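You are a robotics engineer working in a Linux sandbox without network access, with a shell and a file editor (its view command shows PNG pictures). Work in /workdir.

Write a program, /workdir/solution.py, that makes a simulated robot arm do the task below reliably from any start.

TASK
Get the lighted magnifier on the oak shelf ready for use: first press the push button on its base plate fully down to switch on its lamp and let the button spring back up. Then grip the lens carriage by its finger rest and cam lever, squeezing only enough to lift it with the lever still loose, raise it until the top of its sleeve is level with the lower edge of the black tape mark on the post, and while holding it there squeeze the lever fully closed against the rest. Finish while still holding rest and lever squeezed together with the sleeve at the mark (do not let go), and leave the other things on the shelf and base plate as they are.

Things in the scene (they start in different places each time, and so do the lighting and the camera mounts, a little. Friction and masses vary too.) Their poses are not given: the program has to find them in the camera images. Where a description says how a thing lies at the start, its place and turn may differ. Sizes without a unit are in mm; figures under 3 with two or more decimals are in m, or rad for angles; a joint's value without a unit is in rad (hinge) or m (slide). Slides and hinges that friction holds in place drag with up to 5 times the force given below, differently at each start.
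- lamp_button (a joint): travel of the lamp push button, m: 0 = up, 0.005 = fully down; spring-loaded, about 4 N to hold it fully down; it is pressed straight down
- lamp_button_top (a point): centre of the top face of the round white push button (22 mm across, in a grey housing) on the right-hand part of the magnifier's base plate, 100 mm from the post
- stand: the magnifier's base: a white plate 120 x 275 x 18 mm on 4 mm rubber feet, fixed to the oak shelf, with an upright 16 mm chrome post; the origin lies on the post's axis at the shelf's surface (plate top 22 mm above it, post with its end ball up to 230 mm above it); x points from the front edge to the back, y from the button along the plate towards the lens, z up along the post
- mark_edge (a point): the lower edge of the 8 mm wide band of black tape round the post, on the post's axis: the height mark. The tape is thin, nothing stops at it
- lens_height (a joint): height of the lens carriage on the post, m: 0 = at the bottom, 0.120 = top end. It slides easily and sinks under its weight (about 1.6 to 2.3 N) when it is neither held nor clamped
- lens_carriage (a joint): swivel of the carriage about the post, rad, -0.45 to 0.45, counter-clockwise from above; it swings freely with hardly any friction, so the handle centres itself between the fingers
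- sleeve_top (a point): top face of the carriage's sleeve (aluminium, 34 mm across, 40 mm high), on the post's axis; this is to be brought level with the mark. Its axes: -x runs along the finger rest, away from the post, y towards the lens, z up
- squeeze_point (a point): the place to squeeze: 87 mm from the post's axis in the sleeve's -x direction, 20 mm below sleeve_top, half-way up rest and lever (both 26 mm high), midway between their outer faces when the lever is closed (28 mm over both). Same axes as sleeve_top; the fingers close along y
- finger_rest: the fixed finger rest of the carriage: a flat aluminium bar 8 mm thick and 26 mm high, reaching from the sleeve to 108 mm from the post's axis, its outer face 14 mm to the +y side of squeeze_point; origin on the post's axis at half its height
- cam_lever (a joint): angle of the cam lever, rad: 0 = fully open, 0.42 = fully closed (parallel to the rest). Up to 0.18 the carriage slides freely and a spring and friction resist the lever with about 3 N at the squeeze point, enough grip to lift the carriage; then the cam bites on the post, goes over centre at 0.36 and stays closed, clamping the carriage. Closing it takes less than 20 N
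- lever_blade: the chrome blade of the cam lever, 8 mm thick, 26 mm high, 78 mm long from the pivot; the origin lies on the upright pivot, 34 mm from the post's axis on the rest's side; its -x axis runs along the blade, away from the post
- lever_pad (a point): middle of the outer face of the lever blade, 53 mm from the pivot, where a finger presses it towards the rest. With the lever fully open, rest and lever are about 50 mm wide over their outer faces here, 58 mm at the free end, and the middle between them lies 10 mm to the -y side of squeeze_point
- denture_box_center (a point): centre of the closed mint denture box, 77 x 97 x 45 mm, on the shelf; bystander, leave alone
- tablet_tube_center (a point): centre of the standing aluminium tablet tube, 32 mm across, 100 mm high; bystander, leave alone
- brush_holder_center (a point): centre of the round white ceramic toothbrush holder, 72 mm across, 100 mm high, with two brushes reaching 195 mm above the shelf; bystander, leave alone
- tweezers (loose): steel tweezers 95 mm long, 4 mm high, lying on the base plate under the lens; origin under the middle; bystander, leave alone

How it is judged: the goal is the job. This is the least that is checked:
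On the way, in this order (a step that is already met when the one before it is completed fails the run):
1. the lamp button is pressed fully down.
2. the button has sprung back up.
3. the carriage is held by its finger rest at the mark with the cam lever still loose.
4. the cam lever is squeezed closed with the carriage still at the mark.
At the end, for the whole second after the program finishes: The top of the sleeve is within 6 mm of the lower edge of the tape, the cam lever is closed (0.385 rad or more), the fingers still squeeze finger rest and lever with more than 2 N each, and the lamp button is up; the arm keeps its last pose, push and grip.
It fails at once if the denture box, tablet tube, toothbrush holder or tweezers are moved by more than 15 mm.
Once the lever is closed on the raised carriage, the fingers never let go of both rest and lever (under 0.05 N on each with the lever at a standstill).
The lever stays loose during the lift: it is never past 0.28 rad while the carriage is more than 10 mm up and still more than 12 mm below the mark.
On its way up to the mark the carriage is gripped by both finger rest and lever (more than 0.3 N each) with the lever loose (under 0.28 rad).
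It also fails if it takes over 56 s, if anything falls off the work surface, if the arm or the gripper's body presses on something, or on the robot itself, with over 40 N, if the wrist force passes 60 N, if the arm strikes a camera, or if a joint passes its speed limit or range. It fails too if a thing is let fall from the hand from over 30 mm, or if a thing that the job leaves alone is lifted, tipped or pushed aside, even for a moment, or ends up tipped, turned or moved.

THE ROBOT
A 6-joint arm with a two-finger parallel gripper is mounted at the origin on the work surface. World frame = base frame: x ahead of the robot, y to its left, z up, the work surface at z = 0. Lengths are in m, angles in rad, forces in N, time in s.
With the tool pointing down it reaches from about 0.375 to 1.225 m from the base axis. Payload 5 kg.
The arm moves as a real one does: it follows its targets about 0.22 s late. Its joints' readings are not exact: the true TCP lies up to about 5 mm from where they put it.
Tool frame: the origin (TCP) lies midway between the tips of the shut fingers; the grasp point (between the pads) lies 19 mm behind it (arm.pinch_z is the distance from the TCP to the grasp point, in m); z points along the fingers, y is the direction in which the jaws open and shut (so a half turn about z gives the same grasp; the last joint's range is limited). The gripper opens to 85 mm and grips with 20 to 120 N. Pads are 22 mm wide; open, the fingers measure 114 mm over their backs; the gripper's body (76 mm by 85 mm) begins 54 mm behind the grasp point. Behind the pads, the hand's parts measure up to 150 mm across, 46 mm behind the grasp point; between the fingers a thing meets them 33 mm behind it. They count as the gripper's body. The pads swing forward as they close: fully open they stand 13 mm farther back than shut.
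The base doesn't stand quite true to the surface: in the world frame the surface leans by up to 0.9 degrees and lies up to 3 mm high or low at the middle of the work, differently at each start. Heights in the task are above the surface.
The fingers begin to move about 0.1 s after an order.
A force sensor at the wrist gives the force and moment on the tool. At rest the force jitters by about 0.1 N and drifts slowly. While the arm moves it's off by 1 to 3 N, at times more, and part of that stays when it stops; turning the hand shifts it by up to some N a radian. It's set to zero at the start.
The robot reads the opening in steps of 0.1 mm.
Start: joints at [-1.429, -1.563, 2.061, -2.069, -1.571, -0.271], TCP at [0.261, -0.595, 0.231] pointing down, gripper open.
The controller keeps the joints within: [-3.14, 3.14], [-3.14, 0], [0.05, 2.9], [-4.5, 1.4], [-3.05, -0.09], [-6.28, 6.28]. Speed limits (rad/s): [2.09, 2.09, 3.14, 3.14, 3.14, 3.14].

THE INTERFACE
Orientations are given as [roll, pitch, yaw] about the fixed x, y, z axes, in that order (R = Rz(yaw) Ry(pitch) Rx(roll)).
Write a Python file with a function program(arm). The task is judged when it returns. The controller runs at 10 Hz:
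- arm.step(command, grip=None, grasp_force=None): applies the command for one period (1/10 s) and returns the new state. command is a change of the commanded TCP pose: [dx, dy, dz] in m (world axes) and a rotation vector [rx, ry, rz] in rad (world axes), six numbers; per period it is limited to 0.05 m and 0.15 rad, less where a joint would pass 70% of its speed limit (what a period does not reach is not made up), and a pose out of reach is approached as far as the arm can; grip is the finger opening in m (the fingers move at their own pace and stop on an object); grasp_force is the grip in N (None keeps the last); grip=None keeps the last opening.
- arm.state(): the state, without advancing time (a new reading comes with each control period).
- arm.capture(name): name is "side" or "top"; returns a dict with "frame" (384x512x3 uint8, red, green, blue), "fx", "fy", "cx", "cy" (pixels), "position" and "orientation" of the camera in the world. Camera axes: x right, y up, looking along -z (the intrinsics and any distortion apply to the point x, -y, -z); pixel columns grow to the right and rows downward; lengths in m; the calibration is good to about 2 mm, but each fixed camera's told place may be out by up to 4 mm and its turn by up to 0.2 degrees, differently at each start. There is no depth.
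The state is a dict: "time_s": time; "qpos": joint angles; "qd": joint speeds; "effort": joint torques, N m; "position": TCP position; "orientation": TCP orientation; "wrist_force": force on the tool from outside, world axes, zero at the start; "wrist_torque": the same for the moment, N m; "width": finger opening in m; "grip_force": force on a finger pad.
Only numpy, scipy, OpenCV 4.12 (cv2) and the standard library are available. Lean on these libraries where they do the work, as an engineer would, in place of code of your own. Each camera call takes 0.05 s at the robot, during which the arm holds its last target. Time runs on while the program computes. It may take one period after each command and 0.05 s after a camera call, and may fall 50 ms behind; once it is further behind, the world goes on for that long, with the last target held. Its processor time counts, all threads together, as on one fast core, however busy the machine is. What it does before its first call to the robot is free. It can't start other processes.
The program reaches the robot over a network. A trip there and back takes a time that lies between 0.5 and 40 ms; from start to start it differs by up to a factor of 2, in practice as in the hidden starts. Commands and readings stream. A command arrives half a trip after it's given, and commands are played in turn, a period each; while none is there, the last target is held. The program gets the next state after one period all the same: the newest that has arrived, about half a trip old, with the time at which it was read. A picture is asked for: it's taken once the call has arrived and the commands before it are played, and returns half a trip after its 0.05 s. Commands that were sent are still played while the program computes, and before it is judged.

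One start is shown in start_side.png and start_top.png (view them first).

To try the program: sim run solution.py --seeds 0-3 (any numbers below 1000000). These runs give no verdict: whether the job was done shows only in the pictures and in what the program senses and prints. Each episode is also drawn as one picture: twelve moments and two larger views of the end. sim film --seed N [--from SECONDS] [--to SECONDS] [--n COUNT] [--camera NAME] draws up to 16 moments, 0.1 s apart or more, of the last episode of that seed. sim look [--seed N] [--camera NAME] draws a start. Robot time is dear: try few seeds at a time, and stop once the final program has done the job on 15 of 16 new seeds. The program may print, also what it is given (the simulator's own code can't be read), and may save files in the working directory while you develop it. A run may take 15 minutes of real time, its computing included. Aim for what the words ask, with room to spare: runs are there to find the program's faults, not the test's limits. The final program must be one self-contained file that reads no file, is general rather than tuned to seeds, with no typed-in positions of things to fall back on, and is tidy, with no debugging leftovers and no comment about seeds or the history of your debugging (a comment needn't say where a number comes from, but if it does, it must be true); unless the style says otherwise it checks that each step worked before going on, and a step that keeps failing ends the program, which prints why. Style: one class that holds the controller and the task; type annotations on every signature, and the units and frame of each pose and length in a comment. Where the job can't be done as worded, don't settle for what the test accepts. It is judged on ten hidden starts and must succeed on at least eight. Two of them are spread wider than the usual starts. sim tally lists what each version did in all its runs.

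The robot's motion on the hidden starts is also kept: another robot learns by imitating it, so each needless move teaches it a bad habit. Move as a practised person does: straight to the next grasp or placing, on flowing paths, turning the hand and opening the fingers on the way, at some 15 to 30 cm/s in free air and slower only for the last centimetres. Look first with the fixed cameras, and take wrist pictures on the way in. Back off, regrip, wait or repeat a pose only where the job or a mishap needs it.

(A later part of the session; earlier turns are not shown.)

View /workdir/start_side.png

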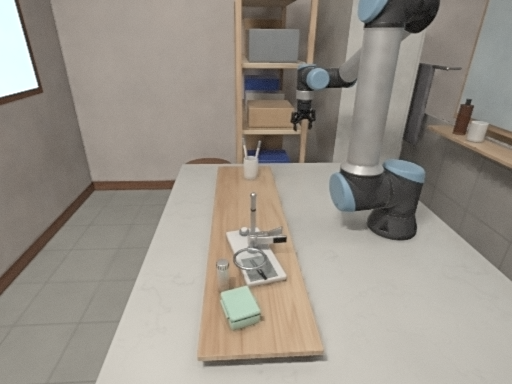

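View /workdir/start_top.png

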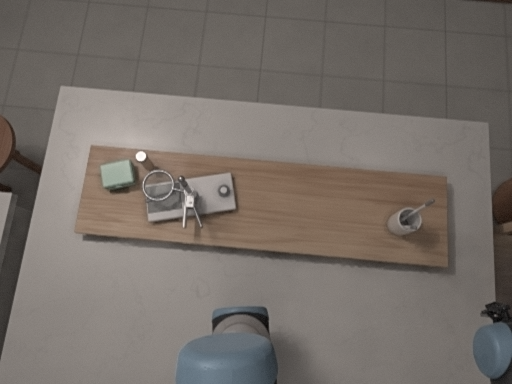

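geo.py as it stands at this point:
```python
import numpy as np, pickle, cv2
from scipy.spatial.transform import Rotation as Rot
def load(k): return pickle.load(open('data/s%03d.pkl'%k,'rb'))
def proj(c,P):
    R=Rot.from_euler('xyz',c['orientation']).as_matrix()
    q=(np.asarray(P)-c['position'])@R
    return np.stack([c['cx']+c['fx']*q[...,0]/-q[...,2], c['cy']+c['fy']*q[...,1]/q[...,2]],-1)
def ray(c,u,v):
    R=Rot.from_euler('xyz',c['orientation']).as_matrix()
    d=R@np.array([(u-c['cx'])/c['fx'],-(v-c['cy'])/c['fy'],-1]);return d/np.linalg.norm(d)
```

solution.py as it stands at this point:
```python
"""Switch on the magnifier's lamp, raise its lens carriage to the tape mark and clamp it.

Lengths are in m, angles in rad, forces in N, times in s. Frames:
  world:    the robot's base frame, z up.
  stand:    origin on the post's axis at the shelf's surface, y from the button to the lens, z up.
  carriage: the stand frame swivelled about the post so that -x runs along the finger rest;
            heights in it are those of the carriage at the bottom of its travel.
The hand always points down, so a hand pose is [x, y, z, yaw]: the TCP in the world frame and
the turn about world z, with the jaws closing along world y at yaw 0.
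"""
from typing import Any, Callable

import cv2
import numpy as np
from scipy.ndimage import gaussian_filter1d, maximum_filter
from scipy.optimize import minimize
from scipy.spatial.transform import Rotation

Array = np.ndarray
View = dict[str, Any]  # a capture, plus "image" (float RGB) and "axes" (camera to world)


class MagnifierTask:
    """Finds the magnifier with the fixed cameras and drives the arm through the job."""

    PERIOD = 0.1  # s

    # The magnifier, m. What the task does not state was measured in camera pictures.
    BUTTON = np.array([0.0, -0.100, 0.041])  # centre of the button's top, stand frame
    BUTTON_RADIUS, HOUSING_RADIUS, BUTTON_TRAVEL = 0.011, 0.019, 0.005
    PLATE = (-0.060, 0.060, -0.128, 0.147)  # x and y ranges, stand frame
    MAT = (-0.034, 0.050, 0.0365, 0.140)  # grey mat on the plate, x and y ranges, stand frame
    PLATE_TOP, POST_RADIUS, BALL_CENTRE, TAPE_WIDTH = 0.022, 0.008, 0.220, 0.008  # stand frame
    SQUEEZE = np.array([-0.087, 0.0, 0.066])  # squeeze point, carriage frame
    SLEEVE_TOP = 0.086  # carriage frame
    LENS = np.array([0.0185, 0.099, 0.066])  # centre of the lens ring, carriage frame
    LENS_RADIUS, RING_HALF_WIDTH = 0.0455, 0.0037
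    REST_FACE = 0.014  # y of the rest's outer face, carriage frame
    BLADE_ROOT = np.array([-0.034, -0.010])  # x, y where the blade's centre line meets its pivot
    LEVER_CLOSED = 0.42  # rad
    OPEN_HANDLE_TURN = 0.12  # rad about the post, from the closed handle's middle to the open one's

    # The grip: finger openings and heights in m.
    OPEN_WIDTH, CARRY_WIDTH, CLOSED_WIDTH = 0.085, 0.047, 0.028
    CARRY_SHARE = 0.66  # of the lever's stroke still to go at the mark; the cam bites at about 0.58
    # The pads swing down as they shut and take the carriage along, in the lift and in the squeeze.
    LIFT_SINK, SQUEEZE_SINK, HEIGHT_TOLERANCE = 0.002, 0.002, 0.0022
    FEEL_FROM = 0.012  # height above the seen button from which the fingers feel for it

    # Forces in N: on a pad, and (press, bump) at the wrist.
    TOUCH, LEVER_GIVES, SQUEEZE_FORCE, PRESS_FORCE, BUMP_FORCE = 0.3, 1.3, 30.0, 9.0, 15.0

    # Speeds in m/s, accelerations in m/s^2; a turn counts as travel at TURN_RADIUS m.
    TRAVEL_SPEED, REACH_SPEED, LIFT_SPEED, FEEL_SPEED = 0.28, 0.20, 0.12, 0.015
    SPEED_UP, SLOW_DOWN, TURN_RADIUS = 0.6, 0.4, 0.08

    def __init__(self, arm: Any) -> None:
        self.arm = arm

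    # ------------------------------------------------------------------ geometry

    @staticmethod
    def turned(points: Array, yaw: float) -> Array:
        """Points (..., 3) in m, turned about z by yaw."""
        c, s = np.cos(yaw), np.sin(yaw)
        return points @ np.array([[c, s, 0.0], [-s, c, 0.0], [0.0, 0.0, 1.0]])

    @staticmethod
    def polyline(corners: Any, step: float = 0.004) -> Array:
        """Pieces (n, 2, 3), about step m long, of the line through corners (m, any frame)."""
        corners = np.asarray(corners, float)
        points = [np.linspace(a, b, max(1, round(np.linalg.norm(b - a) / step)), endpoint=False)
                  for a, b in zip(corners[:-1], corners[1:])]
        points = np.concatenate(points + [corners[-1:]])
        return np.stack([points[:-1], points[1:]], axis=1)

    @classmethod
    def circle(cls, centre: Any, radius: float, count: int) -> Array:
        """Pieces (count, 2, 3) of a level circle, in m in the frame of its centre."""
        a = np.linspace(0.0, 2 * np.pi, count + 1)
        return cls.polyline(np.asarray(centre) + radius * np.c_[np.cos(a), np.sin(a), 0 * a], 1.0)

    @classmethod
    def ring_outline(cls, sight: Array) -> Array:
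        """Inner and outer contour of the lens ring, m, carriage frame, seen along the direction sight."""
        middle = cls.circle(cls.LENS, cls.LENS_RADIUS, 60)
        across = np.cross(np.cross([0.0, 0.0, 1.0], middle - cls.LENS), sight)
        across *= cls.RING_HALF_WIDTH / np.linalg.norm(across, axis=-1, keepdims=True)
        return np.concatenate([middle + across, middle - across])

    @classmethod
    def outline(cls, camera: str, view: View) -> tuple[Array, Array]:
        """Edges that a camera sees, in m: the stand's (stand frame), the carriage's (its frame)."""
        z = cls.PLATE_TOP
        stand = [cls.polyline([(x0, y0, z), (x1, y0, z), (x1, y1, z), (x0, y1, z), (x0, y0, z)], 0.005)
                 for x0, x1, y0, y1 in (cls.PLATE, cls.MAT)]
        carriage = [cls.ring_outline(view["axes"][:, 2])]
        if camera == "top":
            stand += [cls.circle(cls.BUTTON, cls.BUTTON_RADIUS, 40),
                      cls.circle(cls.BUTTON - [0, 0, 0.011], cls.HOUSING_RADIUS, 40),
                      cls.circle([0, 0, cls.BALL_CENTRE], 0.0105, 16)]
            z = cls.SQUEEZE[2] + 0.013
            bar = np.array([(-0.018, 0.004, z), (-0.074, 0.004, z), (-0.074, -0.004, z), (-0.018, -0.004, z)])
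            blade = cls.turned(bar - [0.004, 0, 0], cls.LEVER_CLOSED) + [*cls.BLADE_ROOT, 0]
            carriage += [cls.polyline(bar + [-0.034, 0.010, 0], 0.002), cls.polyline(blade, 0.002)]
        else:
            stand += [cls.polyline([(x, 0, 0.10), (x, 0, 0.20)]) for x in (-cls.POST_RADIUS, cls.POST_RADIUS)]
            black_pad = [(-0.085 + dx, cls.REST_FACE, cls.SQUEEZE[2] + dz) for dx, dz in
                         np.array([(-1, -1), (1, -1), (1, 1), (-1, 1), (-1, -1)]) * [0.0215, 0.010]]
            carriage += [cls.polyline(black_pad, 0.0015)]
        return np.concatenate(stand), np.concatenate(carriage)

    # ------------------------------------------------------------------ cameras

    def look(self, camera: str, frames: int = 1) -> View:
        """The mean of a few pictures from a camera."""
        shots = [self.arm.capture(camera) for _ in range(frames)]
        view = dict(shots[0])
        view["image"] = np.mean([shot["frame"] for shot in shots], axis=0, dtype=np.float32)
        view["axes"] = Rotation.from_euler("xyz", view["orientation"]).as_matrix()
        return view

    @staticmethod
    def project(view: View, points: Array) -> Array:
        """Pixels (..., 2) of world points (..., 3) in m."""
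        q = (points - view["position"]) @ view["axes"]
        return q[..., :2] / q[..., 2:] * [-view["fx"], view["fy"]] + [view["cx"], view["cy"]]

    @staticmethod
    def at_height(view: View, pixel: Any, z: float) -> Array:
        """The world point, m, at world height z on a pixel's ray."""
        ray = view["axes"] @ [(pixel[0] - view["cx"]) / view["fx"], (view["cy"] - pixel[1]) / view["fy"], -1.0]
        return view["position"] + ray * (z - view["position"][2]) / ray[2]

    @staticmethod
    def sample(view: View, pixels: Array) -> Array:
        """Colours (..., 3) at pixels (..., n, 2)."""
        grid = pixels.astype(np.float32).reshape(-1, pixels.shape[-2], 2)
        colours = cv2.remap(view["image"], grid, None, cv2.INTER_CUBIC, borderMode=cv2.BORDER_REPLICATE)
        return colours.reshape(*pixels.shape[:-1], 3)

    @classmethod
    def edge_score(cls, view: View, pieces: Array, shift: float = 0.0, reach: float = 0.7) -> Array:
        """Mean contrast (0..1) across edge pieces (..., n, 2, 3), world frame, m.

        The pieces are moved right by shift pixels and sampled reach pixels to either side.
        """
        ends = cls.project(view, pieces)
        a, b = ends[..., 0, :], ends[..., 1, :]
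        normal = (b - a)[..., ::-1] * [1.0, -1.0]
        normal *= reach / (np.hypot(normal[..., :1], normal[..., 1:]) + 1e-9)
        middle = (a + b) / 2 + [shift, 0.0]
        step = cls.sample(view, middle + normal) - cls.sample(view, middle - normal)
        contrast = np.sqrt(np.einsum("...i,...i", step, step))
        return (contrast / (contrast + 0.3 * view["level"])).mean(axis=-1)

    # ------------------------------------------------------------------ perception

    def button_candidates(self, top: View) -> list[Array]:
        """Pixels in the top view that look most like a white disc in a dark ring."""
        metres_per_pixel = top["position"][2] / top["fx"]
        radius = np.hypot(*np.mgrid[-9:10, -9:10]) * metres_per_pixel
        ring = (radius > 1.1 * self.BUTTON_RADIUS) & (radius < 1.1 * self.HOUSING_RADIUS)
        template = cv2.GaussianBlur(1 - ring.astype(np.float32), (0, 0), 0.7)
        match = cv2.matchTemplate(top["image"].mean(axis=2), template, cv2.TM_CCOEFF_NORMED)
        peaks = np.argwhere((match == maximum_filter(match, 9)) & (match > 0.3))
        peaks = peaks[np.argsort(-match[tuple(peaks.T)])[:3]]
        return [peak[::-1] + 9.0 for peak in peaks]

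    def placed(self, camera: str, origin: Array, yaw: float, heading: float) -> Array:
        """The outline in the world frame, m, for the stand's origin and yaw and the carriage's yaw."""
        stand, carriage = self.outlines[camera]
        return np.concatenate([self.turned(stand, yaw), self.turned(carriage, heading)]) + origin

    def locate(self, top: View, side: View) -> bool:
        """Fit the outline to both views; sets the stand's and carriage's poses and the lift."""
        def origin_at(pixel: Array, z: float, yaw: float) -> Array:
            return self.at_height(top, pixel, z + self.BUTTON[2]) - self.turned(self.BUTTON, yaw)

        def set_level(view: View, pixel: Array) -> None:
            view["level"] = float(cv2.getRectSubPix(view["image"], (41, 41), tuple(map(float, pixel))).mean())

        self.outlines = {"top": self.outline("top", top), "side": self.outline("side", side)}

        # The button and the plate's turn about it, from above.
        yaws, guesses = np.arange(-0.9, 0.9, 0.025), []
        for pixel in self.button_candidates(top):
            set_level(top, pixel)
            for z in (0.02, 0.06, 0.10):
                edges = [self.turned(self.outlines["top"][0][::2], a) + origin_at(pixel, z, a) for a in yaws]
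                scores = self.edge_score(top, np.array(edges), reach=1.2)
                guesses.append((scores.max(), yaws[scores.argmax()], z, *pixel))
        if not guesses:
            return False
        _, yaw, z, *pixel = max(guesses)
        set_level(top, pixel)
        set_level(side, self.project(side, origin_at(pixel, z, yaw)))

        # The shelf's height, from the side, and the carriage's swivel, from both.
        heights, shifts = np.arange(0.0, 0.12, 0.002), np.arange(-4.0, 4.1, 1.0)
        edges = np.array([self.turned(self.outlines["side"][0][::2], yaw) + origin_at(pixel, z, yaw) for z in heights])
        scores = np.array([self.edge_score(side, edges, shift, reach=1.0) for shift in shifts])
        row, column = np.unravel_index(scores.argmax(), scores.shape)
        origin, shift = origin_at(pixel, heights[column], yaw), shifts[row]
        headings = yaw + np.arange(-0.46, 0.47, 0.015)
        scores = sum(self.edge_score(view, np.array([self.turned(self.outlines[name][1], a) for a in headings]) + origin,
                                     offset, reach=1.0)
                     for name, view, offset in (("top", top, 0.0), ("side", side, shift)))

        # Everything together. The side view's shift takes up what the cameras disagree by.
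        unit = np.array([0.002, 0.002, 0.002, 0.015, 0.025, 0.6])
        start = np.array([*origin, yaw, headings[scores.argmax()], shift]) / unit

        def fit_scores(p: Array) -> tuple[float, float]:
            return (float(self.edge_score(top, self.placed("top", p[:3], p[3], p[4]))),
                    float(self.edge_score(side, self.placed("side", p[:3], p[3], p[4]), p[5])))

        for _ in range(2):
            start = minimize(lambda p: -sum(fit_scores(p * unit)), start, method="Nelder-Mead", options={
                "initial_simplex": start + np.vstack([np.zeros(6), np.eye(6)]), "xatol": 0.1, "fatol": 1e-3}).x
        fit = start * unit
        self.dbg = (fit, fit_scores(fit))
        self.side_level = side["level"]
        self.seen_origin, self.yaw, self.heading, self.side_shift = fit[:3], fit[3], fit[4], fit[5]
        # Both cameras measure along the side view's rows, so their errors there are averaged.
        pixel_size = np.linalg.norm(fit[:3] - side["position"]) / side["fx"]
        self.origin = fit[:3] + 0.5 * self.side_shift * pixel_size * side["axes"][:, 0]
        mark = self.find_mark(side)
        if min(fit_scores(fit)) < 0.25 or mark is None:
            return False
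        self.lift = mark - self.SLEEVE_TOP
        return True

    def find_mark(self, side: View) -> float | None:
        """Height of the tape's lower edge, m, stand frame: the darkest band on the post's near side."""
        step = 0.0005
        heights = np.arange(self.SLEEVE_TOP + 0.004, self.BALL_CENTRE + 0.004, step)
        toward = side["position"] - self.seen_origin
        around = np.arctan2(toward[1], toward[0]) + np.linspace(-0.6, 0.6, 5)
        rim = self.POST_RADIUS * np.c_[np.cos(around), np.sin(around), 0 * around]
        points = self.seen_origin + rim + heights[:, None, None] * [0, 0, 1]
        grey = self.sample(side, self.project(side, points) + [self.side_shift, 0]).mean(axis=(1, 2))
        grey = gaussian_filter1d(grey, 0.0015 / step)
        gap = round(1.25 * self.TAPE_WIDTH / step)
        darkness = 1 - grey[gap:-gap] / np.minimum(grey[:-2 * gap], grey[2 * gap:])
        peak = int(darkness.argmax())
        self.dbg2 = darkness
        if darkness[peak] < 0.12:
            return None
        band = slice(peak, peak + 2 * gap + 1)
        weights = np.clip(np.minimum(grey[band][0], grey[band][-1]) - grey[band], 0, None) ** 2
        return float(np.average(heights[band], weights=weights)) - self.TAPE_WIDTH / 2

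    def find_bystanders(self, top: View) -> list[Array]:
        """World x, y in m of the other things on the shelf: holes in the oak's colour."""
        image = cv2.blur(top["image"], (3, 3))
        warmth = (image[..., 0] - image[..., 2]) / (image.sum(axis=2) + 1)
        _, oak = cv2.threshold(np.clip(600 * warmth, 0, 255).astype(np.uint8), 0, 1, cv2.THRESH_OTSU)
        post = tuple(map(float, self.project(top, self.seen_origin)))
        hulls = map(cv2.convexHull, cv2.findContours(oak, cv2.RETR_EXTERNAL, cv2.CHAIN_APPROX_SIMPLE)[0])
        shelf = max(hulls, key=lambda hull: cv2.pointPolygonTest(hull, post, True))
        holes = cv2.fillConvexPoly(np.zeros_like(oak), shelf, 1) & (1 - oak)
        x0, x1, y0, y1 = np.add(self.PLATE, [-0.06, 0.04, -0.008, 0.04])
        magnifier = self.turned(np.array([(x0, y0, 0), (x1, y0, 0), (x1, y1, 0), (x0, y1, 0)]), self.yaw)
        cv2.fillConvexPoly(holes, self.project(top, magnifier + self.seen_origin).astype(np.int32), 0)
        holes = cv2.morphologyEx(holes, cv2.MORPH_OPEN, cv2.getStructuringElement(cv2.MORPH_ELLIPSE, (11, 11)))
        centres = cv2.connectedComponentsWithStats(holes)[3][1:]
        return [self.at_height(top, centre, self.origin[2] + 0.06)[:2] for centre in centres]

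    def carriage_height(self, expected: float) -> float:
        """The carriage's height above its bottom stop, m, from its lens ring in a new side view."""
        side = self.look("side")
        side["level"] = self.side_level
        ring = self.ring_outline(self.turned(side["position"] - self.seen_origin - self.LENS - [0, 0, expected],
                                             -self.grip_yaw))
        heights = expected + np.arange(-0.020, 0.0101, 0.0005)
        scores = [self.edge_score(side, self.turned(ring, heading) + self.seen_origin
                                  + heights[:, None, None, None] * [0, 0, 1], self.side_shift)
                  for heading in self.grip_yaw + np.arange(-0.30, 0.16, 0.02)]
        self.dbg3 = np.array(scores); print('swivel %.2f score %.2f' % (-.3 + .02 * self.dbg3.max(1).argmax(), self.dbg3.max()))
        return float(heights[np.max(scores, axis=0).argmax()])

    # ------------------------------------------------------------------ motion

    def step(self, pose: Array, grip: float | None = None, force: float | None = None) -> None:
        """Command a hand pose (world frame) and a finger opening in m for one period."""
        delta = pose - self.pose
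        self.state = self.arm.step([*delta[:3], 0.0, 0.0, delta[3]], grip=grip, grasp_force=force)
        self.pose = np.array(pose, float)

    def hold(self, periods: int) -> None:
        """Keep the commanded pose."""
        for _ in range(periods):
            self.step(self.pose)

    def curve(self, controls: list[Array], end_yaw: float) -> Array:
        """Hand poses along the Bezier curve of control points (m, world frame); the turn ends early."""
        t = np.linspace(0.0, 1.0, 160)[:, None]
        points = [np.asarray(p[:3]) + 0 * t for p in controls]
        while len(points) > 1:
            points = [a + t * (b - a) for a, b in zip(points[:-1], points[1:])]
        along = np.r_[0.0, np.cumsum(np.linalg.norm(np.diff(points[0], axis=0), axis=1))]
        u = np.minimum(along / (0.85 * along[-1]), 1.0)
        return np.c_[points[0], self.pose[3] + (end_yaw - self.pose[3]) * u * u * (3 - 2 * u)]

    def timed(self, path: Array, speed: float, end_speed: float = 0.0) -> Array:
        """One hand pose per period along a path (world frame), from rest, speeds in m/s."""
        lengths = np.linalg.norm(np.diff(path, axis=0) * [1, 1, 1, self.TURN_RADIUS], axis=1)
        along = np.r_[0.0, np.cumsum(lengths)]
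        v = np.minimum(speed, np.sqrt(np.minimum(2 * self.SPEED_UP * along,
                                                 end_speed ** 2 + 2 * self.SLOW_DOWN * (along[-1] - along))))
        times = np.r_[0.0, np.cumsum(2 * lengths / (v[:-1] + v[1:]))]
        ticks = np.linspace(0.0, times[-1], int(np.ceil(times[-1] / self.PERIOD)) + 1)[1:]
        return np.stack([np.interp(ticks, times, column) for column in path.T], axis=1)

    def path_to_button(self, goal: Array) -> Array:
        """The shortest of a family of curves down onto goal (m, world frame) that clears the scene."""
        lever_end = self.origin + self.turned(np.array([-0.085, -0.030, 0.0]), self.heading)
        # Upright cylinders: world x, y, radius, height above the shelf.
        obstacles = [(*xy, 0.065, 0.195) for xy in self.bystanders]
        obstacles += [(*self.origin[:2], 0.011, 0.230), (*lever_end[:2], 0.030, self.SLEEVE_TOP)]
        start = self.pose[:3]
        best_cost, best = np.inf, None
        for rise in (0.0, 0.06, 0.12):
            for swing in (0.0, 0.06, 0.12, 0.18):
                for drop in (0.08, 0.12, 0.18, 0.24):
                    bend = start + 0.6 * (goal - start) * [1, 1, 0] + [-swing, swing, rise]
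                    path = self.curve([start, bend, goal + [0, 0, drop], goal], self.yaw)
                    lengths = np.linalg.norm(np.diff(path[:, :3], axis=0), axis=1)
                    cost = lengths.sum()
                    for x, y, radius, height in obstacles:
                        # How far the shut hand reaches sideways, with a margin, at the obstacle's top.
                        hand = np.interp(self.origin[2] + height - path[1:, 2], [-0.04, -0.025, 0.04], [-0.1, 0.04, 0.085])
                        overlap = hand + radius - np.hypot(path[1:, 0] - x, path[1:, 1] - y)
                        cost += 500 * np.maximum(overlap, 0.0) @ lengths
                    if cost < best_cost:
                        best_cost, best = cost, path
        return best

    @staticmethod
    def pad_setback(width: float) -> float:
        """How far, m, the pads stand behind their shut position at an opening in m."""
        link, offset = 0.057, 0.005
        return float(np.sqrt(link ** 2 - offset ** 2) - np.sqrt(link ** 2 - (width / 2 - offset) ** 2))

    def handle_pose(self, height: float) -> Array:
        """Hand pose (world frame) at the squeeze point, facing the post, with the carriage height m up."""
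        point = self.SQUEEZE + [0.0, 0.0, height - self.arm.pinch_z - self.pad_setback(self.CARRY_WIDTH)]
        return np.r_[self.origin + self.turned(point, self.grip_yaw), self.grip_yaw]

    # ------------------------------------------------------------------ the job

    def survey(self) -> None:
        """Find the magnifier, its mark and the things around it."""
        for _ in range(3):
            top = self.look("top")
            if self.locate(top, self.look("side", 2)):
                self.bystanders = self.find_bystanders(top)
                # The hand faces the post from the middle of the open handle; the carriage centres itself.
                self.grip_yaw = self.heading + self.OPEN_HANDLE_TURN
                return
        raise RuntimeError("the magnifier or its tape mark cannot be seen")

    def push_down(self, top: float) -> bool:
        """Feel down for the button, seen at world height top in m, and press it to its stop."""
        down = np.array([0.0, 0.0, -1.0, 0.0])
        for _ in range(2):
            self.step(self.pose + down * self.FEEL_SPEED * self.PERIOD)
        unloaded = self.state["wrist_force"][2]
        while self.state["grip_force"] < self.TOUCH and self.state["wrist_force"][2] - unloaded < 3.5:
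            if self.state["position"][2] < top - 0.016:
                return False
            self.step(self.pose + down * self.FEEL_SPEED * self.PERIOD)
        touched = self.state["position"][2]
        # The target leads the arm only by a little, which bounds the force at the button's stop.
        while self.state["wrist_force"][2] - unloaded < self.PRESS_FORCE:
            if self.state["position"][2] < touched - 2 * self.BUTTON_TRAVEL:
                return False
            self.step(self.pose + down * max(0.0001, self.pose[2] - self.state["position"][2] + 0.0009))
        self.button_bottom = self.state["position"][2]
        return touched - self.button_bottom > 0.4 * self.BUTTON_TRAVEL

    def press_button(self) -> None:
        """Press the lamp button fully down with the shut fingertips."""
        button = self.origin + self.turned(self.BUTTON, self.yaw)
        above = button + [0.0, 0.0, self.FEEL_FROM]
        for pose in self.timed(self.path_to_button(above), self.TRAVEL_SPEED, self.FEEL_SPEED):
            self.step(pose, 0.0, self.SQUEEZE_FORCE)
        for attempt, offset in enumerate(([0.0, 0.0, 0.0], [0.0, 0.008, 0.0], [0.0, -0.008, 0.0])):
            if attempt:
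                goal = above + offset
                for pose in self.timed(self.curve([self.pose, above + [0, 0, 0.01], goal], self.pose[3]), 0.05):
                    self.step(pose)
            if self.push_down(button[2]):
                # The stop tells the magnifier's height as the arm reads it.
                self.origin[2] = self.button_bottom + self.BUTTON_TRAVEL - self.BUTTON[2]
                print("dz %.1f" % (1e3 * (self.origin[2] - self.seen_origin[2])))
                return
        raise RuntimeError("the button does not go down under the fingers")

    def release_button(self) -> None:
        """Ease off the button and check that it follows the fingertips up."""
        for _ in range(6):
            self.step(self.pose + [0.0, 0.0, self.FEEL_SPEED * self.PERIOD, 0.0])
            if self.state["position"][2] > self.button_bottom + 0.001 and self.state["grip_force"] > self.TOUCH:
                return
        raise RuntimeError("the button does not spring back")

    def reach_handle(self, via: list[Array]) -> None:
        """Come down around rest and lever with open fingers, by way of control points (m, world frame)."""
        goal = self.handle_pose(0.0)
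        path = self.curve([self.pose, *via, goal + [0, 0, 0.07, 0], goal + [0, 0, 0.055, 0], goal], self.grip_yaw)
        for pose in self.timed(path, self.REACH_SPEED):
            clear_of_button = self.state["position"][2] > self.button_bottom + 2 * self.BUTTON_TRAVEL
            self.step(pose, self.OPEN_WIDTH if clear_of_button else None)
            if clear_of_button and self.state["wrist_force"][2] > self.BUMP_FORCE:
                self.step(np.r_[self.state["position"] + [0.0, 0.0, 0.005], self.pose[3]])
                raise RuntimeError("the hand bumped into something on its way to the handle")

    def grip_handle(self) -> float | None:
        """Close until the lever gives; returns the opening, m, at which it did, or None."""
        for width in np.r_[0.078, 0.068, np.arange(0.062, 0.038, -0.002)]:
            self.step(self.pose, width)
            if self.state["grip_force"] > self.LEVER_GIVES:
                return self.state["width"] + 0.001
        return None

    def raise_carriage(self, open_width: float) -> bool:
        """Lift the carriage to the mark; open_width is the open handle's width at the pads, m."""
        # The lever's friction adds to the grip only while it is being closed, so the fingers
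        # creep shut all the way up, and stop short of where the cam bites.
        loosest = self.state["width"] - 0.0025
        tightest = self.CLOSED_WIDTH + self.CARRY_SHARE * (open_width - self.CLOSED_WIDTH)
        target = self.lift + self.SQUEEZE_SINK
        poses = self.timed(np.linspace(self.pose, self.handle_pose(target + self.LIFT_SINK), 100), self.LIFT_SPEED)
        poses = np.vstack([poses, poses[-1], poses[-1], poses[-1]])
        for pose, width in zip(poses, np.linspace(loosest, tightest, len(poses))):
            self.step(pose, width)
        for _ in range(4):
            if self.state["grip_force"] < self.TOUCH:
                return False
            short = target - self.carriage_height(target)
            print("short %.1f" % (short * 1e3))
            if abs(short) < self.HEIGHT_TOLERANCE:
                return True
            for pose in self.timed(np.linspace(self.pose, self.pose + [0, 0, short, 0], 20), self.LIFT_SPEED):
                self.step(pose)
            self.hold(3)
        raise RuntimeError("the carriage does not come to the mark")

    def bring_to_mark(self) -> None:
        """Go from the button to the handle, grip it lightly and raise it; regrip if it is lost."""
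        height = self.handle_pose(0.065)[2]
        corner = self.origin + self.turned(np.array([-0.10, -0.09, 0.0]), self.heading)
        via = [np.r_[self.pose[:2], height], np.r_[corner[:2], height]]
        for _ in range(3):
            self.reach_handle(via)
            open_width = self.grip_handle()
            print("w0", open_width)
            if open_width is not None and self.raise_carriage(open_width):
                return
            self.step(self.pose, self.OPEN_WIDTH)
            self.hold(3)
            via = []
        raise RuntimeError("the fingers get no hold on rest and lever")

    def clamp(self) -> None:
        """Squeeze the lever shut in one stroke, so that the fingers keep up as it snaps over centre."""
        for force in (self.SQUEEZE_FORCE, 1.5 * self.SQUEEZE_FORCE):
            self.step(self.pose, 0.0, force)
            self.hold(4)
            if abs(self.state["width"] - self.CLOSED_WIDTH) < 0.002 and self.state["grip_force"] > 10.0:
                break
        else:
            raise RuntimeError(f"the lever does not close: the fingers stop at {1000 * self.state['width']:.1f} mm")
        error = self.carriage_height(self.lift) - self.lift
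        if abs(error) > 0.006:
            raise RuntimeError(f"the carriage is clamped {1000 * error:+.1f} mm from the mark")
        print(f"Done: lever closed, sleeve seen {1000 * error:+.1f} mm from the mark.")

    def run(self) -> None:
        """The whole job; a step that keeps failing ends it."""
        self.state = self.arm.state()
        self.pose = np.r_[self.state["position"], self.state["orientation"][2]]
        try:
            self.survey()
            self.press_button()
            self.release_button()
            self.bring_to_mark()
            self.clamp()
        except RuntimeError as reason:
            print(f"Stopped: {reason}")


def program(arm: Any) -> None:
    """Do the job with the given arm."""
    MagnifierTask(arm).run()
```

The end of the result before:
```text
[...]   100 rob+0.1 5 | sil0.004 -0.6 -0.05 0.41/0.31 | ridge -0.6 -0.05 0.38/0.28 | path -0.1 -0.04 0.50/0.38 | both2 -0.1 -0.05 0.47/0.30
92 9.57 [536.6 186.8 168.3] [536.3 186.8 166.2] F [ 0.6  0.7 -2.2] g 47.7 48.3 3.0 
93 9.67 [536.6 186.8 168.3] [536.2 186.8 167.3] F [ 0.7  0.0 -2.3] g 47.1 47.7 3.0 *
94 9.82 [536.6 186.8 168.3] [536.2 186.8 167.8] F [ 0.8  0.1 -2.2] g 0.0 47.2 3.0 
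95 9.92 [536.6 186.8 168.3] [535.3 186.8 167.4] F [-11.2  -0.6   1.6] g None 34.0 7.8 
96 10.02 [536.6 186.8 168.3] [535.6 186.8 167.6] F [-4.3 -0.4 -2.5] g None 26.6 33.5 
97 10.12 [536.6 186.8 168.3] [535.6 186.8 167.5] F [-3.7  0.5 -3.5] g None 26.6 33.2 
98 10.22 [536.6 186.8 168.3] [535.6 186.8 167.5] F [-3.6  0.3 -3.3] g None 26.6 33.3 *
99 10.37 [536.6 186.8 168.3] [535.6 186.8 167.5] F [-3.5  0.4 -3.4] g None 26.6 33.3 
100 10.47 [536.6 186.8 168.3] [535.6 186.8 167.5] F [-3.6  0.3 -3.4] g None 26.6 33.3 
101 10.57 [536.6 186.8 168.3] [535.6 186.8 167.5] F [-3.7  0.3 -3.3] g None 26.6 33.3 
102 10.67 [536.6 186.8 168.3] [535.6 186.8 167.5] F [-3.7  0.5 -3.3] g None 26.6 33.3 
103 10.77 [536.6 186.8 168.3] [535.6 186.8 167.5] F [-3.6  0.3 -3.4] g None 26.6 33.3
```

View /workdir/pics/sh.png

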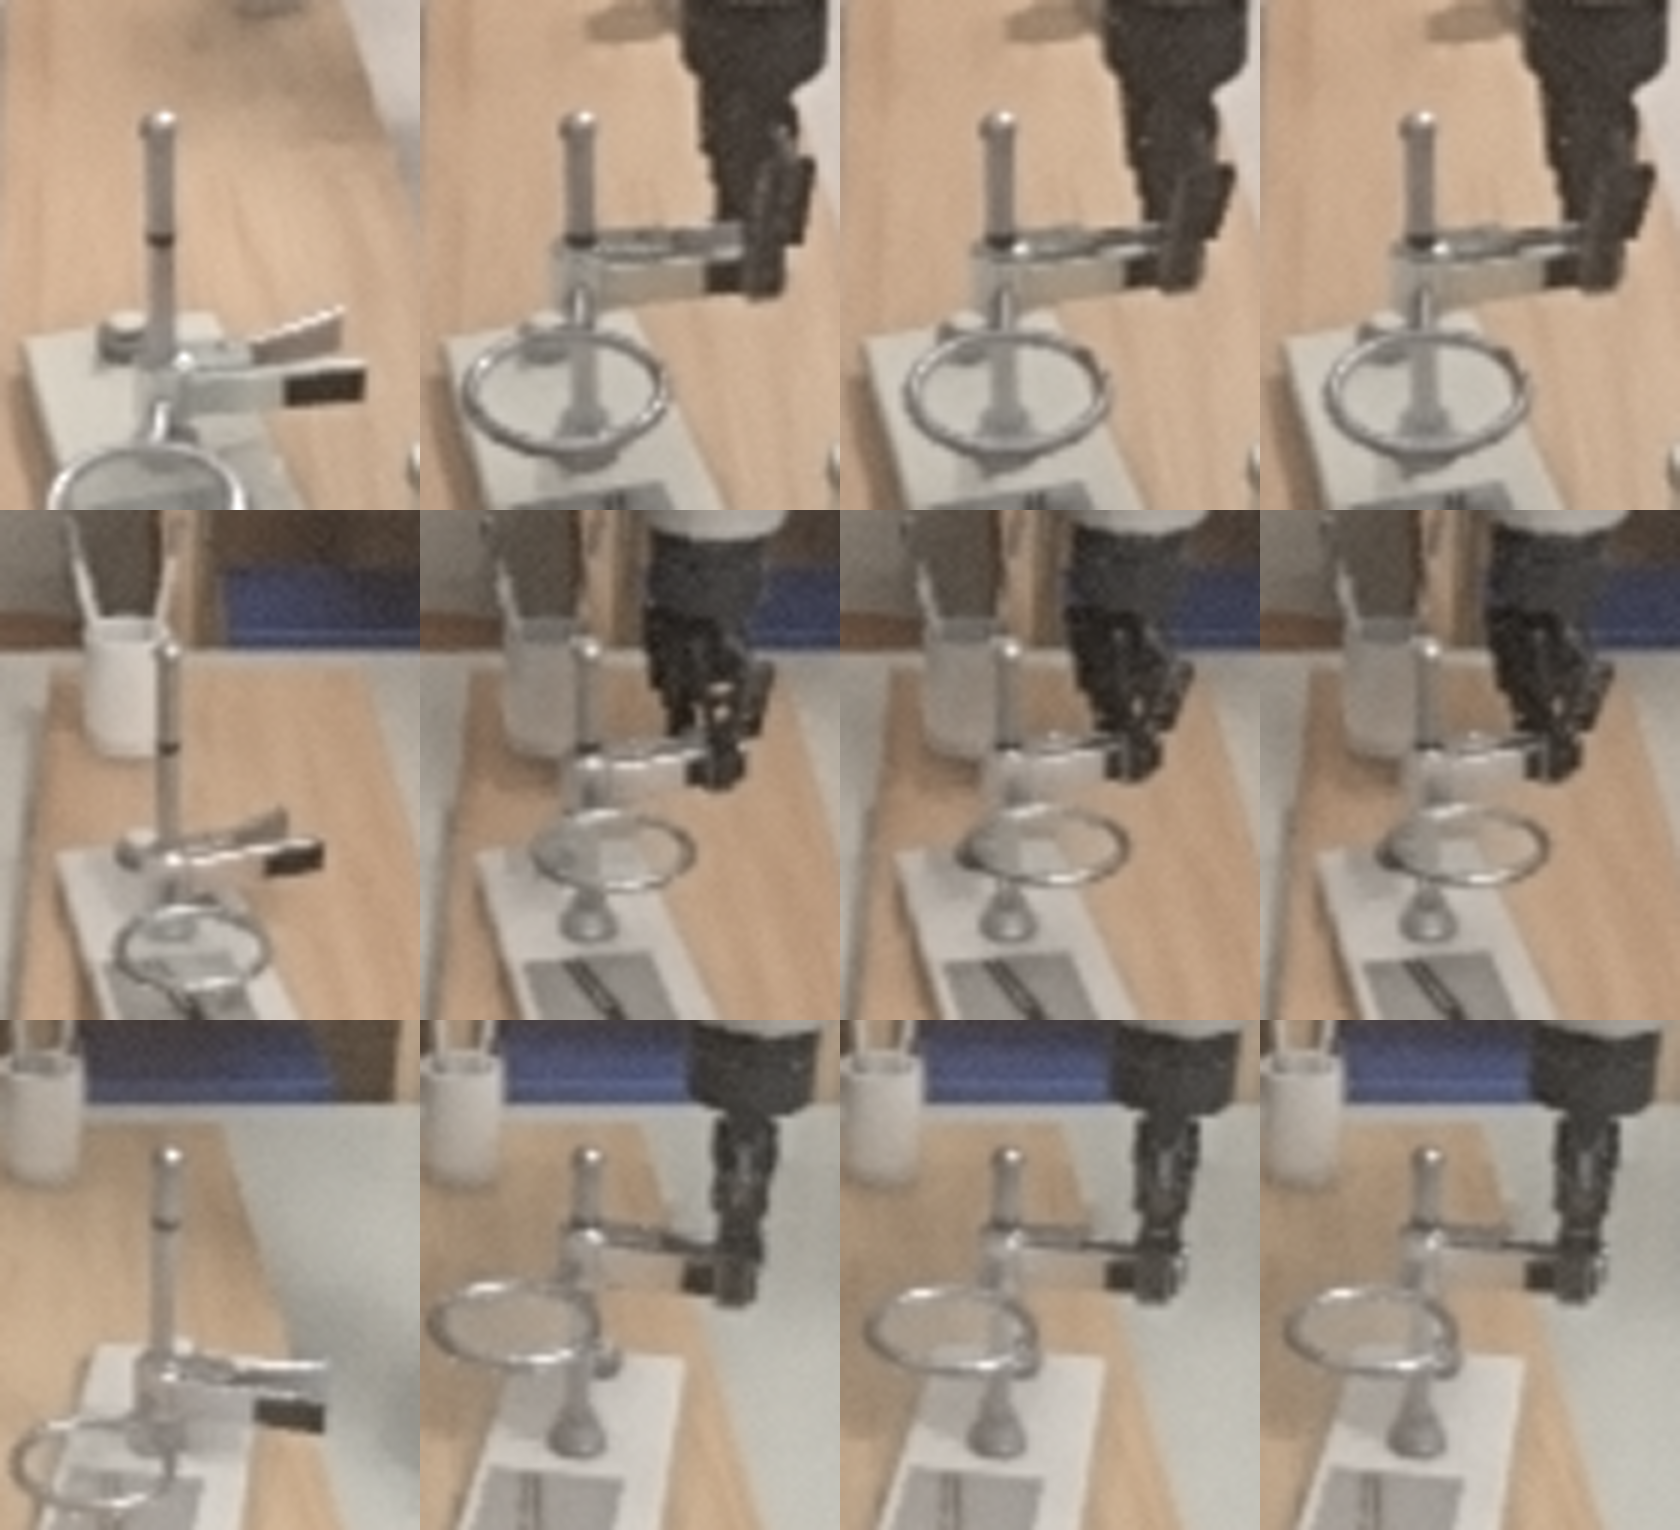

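```bash
cd /workdir; python3 - <<'E'
s=open('solution.py').read()
def R(a,b):
    global s
    assert s.count(a)==1,(a,s.count(a)); s=s.replace(a,b)
R("from typing import Any, Callable","from typing import Any")
R('''View = dict[str, Any]  # a capture, plus "image" (float RGB) and "axes" (camera to world)''',
'''# A capture, plus "image" (float RGB), "axes" (camera to world) and "level" (brightness at the magnifier).
View = dict[str, Any]''')
R('''        self.arm = arm
''','''        self.arm = arm
        self.state: dict[str, Any] = {}  # the arm's latest state
        self.pose = np.zeros(4)  # commanded hand pose, world frame
        self.seen_origin = np.zeros(3)  # the stand's origin as fitted to the pictures, m, world frame
        self.origin = np.zeros(3)  # the stand's origin for the arm's moves, m, world frame
        self.yaw = self.heading = 0.0  # world yaw of the stand and of the carriage at the start, rad
        self.grip_yaw = 0.0  # world yaw of the hand on the handle, rad
        self.lift = 0.0  # the carriage's travel up to the mark, m
        self.button_bottom = 0.0  # world height of the TCP with the button fully down, m
        self.bystanders: list[Array] = []  # world x, y of the other things on the shelf, m
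        self.side_shift = 0.0  # pixels by which the side view lies right of where the top view puts it
        self.side_level = 0.0  # brightness around the magnifier in the side view
''')
R("""    OPEN_HANDLE_TURN = 0.12  # rad about the post, from the closed handle's middle to the open one's
""","""    # The hand's place about the post, rad: from the rest's line to the middle of the open handle
    # (with extra room for the flaring lever), and at most from the stand's line, clear of the swivel's stop.
    OPEN_HANDLE_TURN, SWIVEL_MOST = 0.17, 0.36
""")
R("    BLADE_ROOT = np.array([-0.034, -0.010])  # x, y where the blade's centre line meets its pivot\n",
"""    BLACK_PAD = (-0.1065, -0.0635, 0.056, 0.076)  # on the rest's outer face, x and z ranges, carriage frame
    BLADE_ROOT = np.array([-0.034, -0.010])  # x, y of the lever blade's inner end, carriage frame
""")
R('''            black_pad = [(-0.085 + dx, cls.REST_FACE, cls.SQUEEZE[2] + dz) for dx, dz in
                         np.array([(-1, -1), (1, -1), (1, 1), (-1, 1), (-1, -1)]) * [0.0215, 0.010]]
''','''            x0, x1, z0, z1 = cls.BLACK_PAD
            black_pad = [(x, cls.REST_FACE, z) for x, z in ((x0, z0), (x1, z0), (x1, z1), (x0, z1), (x0, z0))]
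''')
R('''    # The pads swing down as they shut and take the carriage along, in the lift and in the squeeze.
    LIFT_SINK, SQUEEZE_SINK, HEIGHT_TOLERANCE = 0.002, 0.002, 0.0022
    FEEL_FROM = 0.012 ''','''    # The carriage sinks a little in the lift and in the squeeze: the pads swing down as they shut.
    LIFT_SINK, SQUEEZE_SINK, HEIGHT_TOLERANCE = 0.0035, 0.002, 0.0025
    FEEL_FROM = 0.014 ''')
a=s.index("    def placed("); b=s.index("    def locate(")
s=s[:a]+s[b:]
R('''        self.outlines = {"top": self.outline("top", top), "side": self.outline("side", side)}
''','''        def placed(camera: str, p: Array) -> Array:
            stand, carriage = outlines[camera]
            return np.concatenate([self.turned(stand, p[3]), self.turned(carriage, p[4])]) + p[:3]

        def fit_scores(p: Array, reach: float = 0.7) -> tuple[float, float]:
            return (float(self.edge_score(top, placed("top", p), 0.0, reach)),
                    float(self.edge_score(side, placed("side", p), p[5], reach)))

        outlines = {"top": self.outline("top", top), "side": self.outline("side", side)}
''')
s=s.replace("self.outlines","outlines")
a=s.index("\n        def fit_scores(p: Array) ->"); b=s.index("        self.side_level = side[")
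s=s[:a]+'''        for reach in (1.3, 0.7, 0.7):
            options = {"initial_simplex": start + np.vstack([np.zeros(6), np.eye(6)]), "xatol": 0.1, "fatol": 1e-3}
            start = minimize(lambda p: -sum(fit_scores(p * unit, reach)), start, method="Nelder-Mead", options=options).x
        fit = start * unit
'''+s[b:]
R("        # Everything together. The side view's shift takes up what the cameras disagree by.\n","        # Everything together: the stand's origin (m, world frame), its yaw, the carriage's yaw,\n        # and the side view's shift (pixels), which takes up what the cameras disagree by.\n")
R("min(fit_scores(fit)) < 0.25","min(fit_scores(fit)) < 0.3")
R("        self.dbg2 = darkness\n","")
a=s.index("    def carriage_height("); b=s.index("    # ------------------------------------------------------------------ motion")
s=s[:a]+'''    def carriage_height(self, expected: float) -> float:
        """The carriage's height above its bottom stop, m, sought near expected in a new side view."""
        side = self.look("side")
        side["level"] = self.side_level
        sight = side["position"] - self.seen_origin - self.LENS - [0.0, 0.0, expected]
        ring = self.ring_outline(self.turned(sight, -self.grip_yaw))
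        x0, x1, z0, z1 = self.BLACK_PAD
        # Rows of points: one below the black pad, three on it, one above it.
        pad = np.array([[(x, self.REST_FACE, z) for x in np.linspace(x0 + 0.0025, x1 - 0.0025, 16)]
                        for z in np.linspace(z0 - 0.004, z1 + 0.004, 5)])
        heights = expected + np.arange(-0.020, 0.0101, 0.0005)
        origins = self.seen_origin + heights[:, None, None, None] * [0, 0, 1]
        scores = []
        for heading in self.grip_yaw + np.arange(-0.28, 0.15, 0.02):
            pixels = self.project(side, self.turned(pad, heading) + origins) + [self.side_shift, 0]
            grey = self.sample(side, pixels).mean(axis=-1) / self.side_level
            darkness = np.maximum(np.minimum(grey[:, 0], grey[:, 4]) - grey[:, 1:4].mean(axis=1), 0).mean(axis=-1)
            scores.append(darkness + self.edge_score(side, self.turned(ring, heading) + origins, self.side_shift))
        return float(heights[np.max(scores, axis=0).argmax()])

'''+s[b:]
R('''                print("dz %.1f" % (1e3 * (self.origin[2] - self.seen_origin[2])))
                return
''','''                return
            self.step(np.r_[self.state["position"] + [0.0, 0.0, 0.002], self.pose[3]])
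''')
R('''            print("short %.1f" % (short * 1e3))
''','')
R('''            print("w0", open_width)
''','')
R('''        target = self.lift + self.SQUEEZE_SINK
''','''        target = self.lift + self.SQUEEZE_SINK
        self.grip_yaw = min(self.grip_yaw, self.yaw + self.SWIVEL_MOST)
''')
R('''if abs(self.state["width"] - self.CLOSED_WIDTH) < 0.002 and''','''if abs(self.state["width"] - self.CLOSED_WIDTH) < 0.003 and''')
R('''print(f"Done: lever closed, sleeve seen {1000 * error:+.1f} mm from the mark.")''','''print(f"Done: fingers at {1000 * self.state['width']:.1f} mm and {self.state['grip_force']:.0f} N,"
              f" sleeve seen {1000 * error:+.1f} mm from the mark.")''')
R('''        """Feel down for the button, seen at world height top in m, and press it to its stop."""''','''        """Feel for the button, seen at world height top in m; True if it gave way and reached its stop."""''')
open('solution.py','w').write(s)
E
cat > offl.py <<'E'
import sys,time,glob; from geo import *; from solution import MagnifierTask as M
np.set_printoptions(precision=1,suppress=True,linewidth=170)
class A:
    def __init__(s,d,o=0): s.d=d;s.i={'top':o,'side':o}
    def capture(s,n): s.i[n]+=1; return s.d[n][s.i[n]%len(s.d[n])]
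for k in range(16):
    d=load(k);o=[]
    for j in range(3):
        m=M(A(d,j)); m.survey(); o.append([*m.seen_origin*1e3,m.yaw*100,m.heading*100,m.lift*1e3])
    print(k,np.mean(o,0),np.ptp(o,axis=0),'h0 %.1f'%(m.carriage_height(0)*1e3),np.array(m.bystanders).ravel()*100)
E
python3 offl.py
cat >> wrap.txt <<'E'

def _trace(name):
    f=getattr(MagnifierTask,name)
    def g(self,*a):
        r=f(self,*a); print(name,'t=%.1f'%self.state['time_s'],r if not isinstance(r,float) else round(1e3*(r-(a[0] if a else 0)),1)); return r
    setattr(MagnifierTask,name,g)
for _n in ('push_down','grip_handle','carriage_height','raise_carriage'): _trace(_n)
E
cat > force.txt <<'E'
_pd=MagnifierTask.push_down; _rc=MagnifierTask.raise_carriage; _c={'p':0,'r':0}
def pd(self,t):
    _c['p']+=1
    return _pd(self,t) and _c['p']>1
def rc(self,w):
    _c['r']+=1
    if _c['r']==1:
        for i in range(5): self.step(self.pose+[0,0,.004,0])
        return False
    return _rc(self,w)
MagnifierTask.push_down=pd; MagnifierTask.raise_carriage=rc
E
cat solution.py wrap.txt > dev.py; cat solution.py wrap.txt force.txt > dev2.py; sim run dev.py --seeds 0-1 | grep -v drawn;  sim run dev2.py --seeds 11
```

```text
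0 [ 564.7 -144.    46.8  -29.1  -34.7   90.9] [0.3 0.  0.3 0.2 0.1 0.2] h0 1.5 [ 60.2  42.1  55.5 -37.5  56.8  33.5]
1 [604.4 213.6  51.5  26.9  33.4  49.3] [0.1 0.1 0.1 0.1 0.1 0.1] h0 -0.5 [ 54.4 -42.1  55.7  48.5]
2 [613.2 -12.3  48.1   4.5   6.6  55.7] [0.1 0.  0.2 0.1 0.2 0.2] h0 0.0 [ 62.   47.9  64.8  35.5  64.4 -44.7]
3 [606.9 -71.7  42.9 -24.6  -9.2  79.3] [0.1 0.  0.2 0.1 0.1 0.1] h0 -1.0 [ 61.7 -38.4  56.9  48.4  58.8  37.3]
4 [525.3  30.6  48.7 -13.5   0.6  92.2] [0.1 0.  0.1 0.1 0.3 0.1] h0 -0.5 [ 53.6 -36.8  59.9  45.2  60.4  36.2]
5 [549.1 104.1  47.5 -25.1 -26.5  73. ] [0.4 0.3 0.4 0.2 0.4 0.5] h0 1.0 [ 63.6  46.5  63.7 -42.6]
6 [538.2 -59.8  50.5  -7.3  -6.7  54.9] [0.2 0.  0.2 0.  0.  0.2] h0 1.5 [ 63.2  49.8  51.6 -49.9]
7 [524.6 -24.7  49.5 -16.6 -14.4  70.6] [0.1 0.1 0.3 0.2 0.4 0.2] h0 -0.5 [ 59.   39.1  52.9  48.4  54.3 -44.6]
8 [623.3 201.1  50.6  17.1   4.5  69.7] [0.1 0.5 0.1 0.1 0.3 0.2] h0 -0.5 [ 64.   46.5  50.  -44.4]
9 [634.5 -55.7  41.4  16.8  31.8  67.2] [0.3 0.2 0.6 0.1 0.1 0.6] h0 -1.5 [ 66.6 -41.5  60.5  44.3]
10 [535.4 -83.8  47.  -28.3 -21.3  77.4] [0.2 0.2 0.1 0.7 0.2 0.3] h0 3.0 [ 51.2  43.5  48.9 -44.7]
11 [548.5  16.9  46.  -21.3 -29.8  92.2] [0.2 0.1 0.1 0.2 0.5 0.2] h0 1.0 [ 58.9  47.7  61.  -46.9]
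12 [604.  175.6  49.5 -19.3  -1.1  87.4] [1.7 2.5 4.5 0.2 2.9 4.1] h0 -4.0 [ 64.1 -40.8  58.2  48.5]
13 [617.5 139.3  51.5 -14.5   4.   91.8] [0.2 0.1 0.2 0.  0.1 0.1] h0 0.0 [ 63.3 -39.7  61.2  41.4  54.4  36. ]
14 [616.6  89.4  50.3  21.8   2.8  73.8] [1.2 1.9 1.1 0.1 2.7 0.1] h0 -1.5 [ 66.4 -41.   63.3  37.9  52.   49.1]
15 [556.9  -2.9  44.5 -27.2 -16.2  93.3] [0.3 0.1 1.1 0.1 0.1 1.3] h0 0.0 [ 64.3 -44.1  49.4  44.8]
seed 0: ran (11.55 s, 0.13 s of it while the program computed)
  peaks (forces smoothed over 0.04 s; joint_speed as a share of its limit): {'wrist_N': 18.01, 'joint_speed': 0.28}
  printed:
    push_down t=4.5 True
    grip_handle t=7.2 55.1
    carriage_height t=8.6 1.0
    raise_carriage t=8.6 True
    carriage_height t=9.1 1.0
    Done: fingers at 27.3 mm and 32 N, sleeve seen +1.0 mm from the mark.
    log 12
seed 1: ran (12.81 s, 0.09 s of it while the program computed)
  peaks (forces smoothed over 0.04 s; joint_speed as a share of its limit): {'wrist_N': 20.23, 'joint_speed': 0.26}
  printed:
    push_down t=6.0 True
    grip_handle t=8.8 55.1
    carriage_height t=9.8 0.0
    raise_carriage t=9.8 True
    carriage_height t=10.4 -3.0
    Done: fingers at 28.5 mm and 33 N, sleeve seen -3.0 mm from the mark.
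    log 13
2 run
seed 11: ran (16.43 s, 0.12 s of it while the program computed)
  peaks (forces smoothed over 0.04 s; joint_speed as a share of its limit): {'wrist_N': 18.35, 'joint_speed': 0.26}
  printed:
    push_down t=4.6 True
    push_down t=7.1 True
    grip_handle t=9.7 57.0
    grip_handle t=12.2 57.0
    carriage_height t=13.5 0.0
    raise_carriage t=13.5 True
    carriage_height t=14.0 0.5
    Done: fingers at 27.0 mm and 32 N, sleeve seen +0.5 mm from the mark.
    log 14
seed 11 drawn, picture: /workdir/pics/film_31_11.png
1 run
```

```bash
cd /workdir; cat > amb.py <<'E'
from geo import *; from solution import MagnifierTask as M
import sys
np.set_printoptions(precision=1,suppress=True,linewidth=170)
class A:
    def __init__(s,d,o=0): s.d=d;s.i={'top':o,'side':o}
    def capture(s,n): s.i[n]+=1; return s.d[n][s.i[n]%len(s.d[n])]
for k in range(16):
    d=load(k);o=[]
    for j in range(3):
        m=M(A(d,j)); m.survey(); side=m.look('side',3)
        x0,x1,z0,z1=m.BLACK_PAD
        pad=np.array([[(x,.014,z) for x in np.linspace(x0+.004,x1-.004,16)] for z in np.linspace(z0-.004,z1+.004,5)])
        H=np.arange(-.01,.01,.00025)
        g=m.sample(side,m.project(side,m.turned(pad,m.heading)+m.seen_origin+H[:,None,None,None]*[0,0,1])+[m.side_shift,0]).mean((-1,-2))
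        hp=H[(np.minimum(g[:,0],g[:,4])-g[:,1:4].mean(1)).argmax()]
        o.append('| z %.1f hd %.1f lift %.1f h0 %+.1f pad %+.1f'%(m.seen_origin[2]*1e3,m.heading*100,m.lift*1e3,m.carriage_height(0)*1e3,hp*1e3))
    print(k,*o)
E
python3 amb.py; python3 ring2.py 12 13 | cut -c1-14,46-112,140-
```

```text
0 | z 46.8 hd -34.8 lift 90.9 h0 +1.0 pad +0.8 | z 46.9 hd -34.7 lift 90.8 h0 +1.0 pad +0.8 | z 46.7 hd -34.6 lift 91.0 h0 +1.5 pad +1.0
1 | z 51.4 hd 33.4 lift 49.3 h0 -1.0 pad -0.5 | z 51.4 hd 33.3 lift 49.2 h0 -1.0 pad -0.5 | z 51.5 hd 33.4 lift 49.2 h0 -0.5 pad -0.5
2 | z 48.0 hd 6.6 lift 55.8 h0 +0.5 pad -1.2 | z 48.2 hd 6.5 lift 55.6 h0 +0.5 pad -1.2 | z 48.2 hd 6.7 lift 55.6 h0 +0.0 pad -1.5
3 | z 42.9 hd -9.2 lift 79.3 h0 -0.5 pad -2.5 | z 42.8 hd -9.2 lift 79.3 h0 -1.0 pad -2.5 | z 43.0 hd -9.2 lift 79.2 h0 -1.0 pad -2.5
4 | z 48.7 hd 0.4 lift 92.2 h0 -0.5 pad -2.2 | z 48.6 hd 0.7 lift 92.3 h0 +0.0 pad -2.2 | z 48.7 hd 0.5 lift 92.2 h0 -0.5 pad -2.2
5 | z 47.6 hd -26.8 lift 72.9 h0 +1.0 pad -0.2 | z 47.6 hd -26.4 lift 72.9 h0 +1.0 pad -0.5 | z 47.2 hd -26.4 lift 73.4 h0 +1.0 pad +0.0
6 | z 50.4 hd -6.7 lift 54.9 h0 +1.0 pad +1.3 | z 50.6 hd -6.8 lift 54.7 h0 +1.5 pad +1.0 | z 50.4 hd -6.7 lift 54.9 h0 +1.5 pad +1.0
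7 | z 49.4 hd -14.5 lift 70.7 h0 +0.0 pad -2.7 | z 49.7 hd -14.5 lift 70.5 h0 -0.5 pad -3.0 | z 49.5 hd -14.1 lift 70.6 h0 -0.5 pad -3.0
8 | z 50.6 hd 4.4 lift 69.6 h0 -0.5 pad -1.7 | z 50.7 hd 4.6 lift 69.8 h0 -0.5 pad -1.5 | z 50.6 hd 4.6 lift 69.7 h0 -0.5 pad -1.7
9 | z 41.4 hd 31.7 lift 67.2 h0 -1.0 pad -1.5 | z 41.1 hd 31.8 lift 67.6 h0 -1.0 pad -1.2 | z 41.6 hd 31.8 lift 67.0 h0 -1.5 pad -1.5
10 | z 47.1 hd -21.4 lift 77.2 h0 +2.5 pad +0.5 | z 47.0 hd -21.2 lift 77.5 h0 +2.5 pad +0.8 | z 47.0 hd -21.3 lift 77.4 h0 +3.0 pad +0.8
11 | z 46.0 hd -30.1 lift 92.2 h0 +1.0 pad +2.3 | z 46.0 hd -29.6 lift 92.0 h0 +1.0 pad +2.0 | z 45.9 hd -29.8 lift 92.3 h0 +1.0 pad +2.3
12 | z 46.8 hd -1.6 lift 90.0 h0 -0.5 pad +0.5 | z 51.2 hd 0.6 lift 86.4 h0 -2.5 pad -4.0 | z 50.6 hd -2.2 lift 85.8 h0 -4.0 pad -3.5
13 | z 51.6 hd 4.1 lift 91.8 h0 +0.0 pad -0.7 | z 51.5 hd 4.0 lift 91.9 h0 +0.0 pad -0.5 | z 51.6 hd 3.9 lift 91.8 h0 +0.0 pad -0.7
14 | z 49.9 hd 2.0 lift 73.8 h0 -1.0 pad +0.3 | z 51.0 hd 4.5 lift 73.8 h0 -1.0 pad -1.0 | z 49.9 hd 1.8 lift 73.9 h0 -1.5 pad +0.3
15 | z 44.2 hd -16.2 lift 93.7 h0 +0.0 pad -0.2 | z 45.2 hd -16.2 lift 92.5 h0 -1.0 pad -1.2 | z 44.1 hd -16.2 lift 93.8 h0 +0.0 pad +0.0
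12 lift 91.0 -
    0 rob+0.0 4 | sil0.004 +1.0 -0.18 0.49/0.42 | ridge +2.0 -0.17 0.43/0.37 | path +1.5 -0.18 1.14/1.01 | both2 +1.5 -0.18 1.08/0.88
   83 rob+3.6 2 | sil0.004 -0.1 -0.16 0.50/0.38 | ridge -0.1 -0.15 0.46/0.36 | path -0.6 -0.16 0.69/0.52 | both2 -0.6 -0.16 0.65/0.41
   88 rob+1.3 1 | sil0.004 +0.2 -0.07 0.51/0.41 | ridge +0.7 -0.07 0.47/0.33 | path +0.2 -0.07 0.73/0.60 | both2 -0.3 -0.07 0.69/0.46
   98 rob+1.3 1 | sil0.004 +0.7 -0.06 0.50/0.39 | ridge +0.7 -0.07 0.46/0.33 | path -0.3 -0.07 0.72/0.57 | both2 -0.3 -0.07 0.68/0.47
13 lift 49.3 0
    0 rob+0.0 3 | sil0.004 -0.5 -0.17 0.62/0.52 | ridge +0.0 -0.17 0.58/0.47 | path +0.0 -0.17 1.61/1.51 | both2 +0.0 -0.17 1.57/1.42
   96 rob+3.8 2 | sil0.004 -3.8 -0.21 0.57/0.49 | ridge -3.3 -0.23 0.55/0.47 | paoth -3.3 -0.21 0.71/0.67 | both2 -2.8 -0.22 0.68/0.65
  101 rob+1.2 2 | sil0.004 -4.2 -0.13 0.57/0.54 | ridge -2.7 -0.14 0.57/0.45 | paoth -3.7 -0.13 0.71/0.61 | both2 -3.2 -0.13 0.71/0.56
  111 rob+1.2 3 | sil0.004 -3.7 -0.13 0.57/0.50 | ridge -2.7 -0.14 0.57/0.45 | paoth -3.7 -0.13 0.69/0.61 | both2 -3.2 -0.13 0.70/0.55
```

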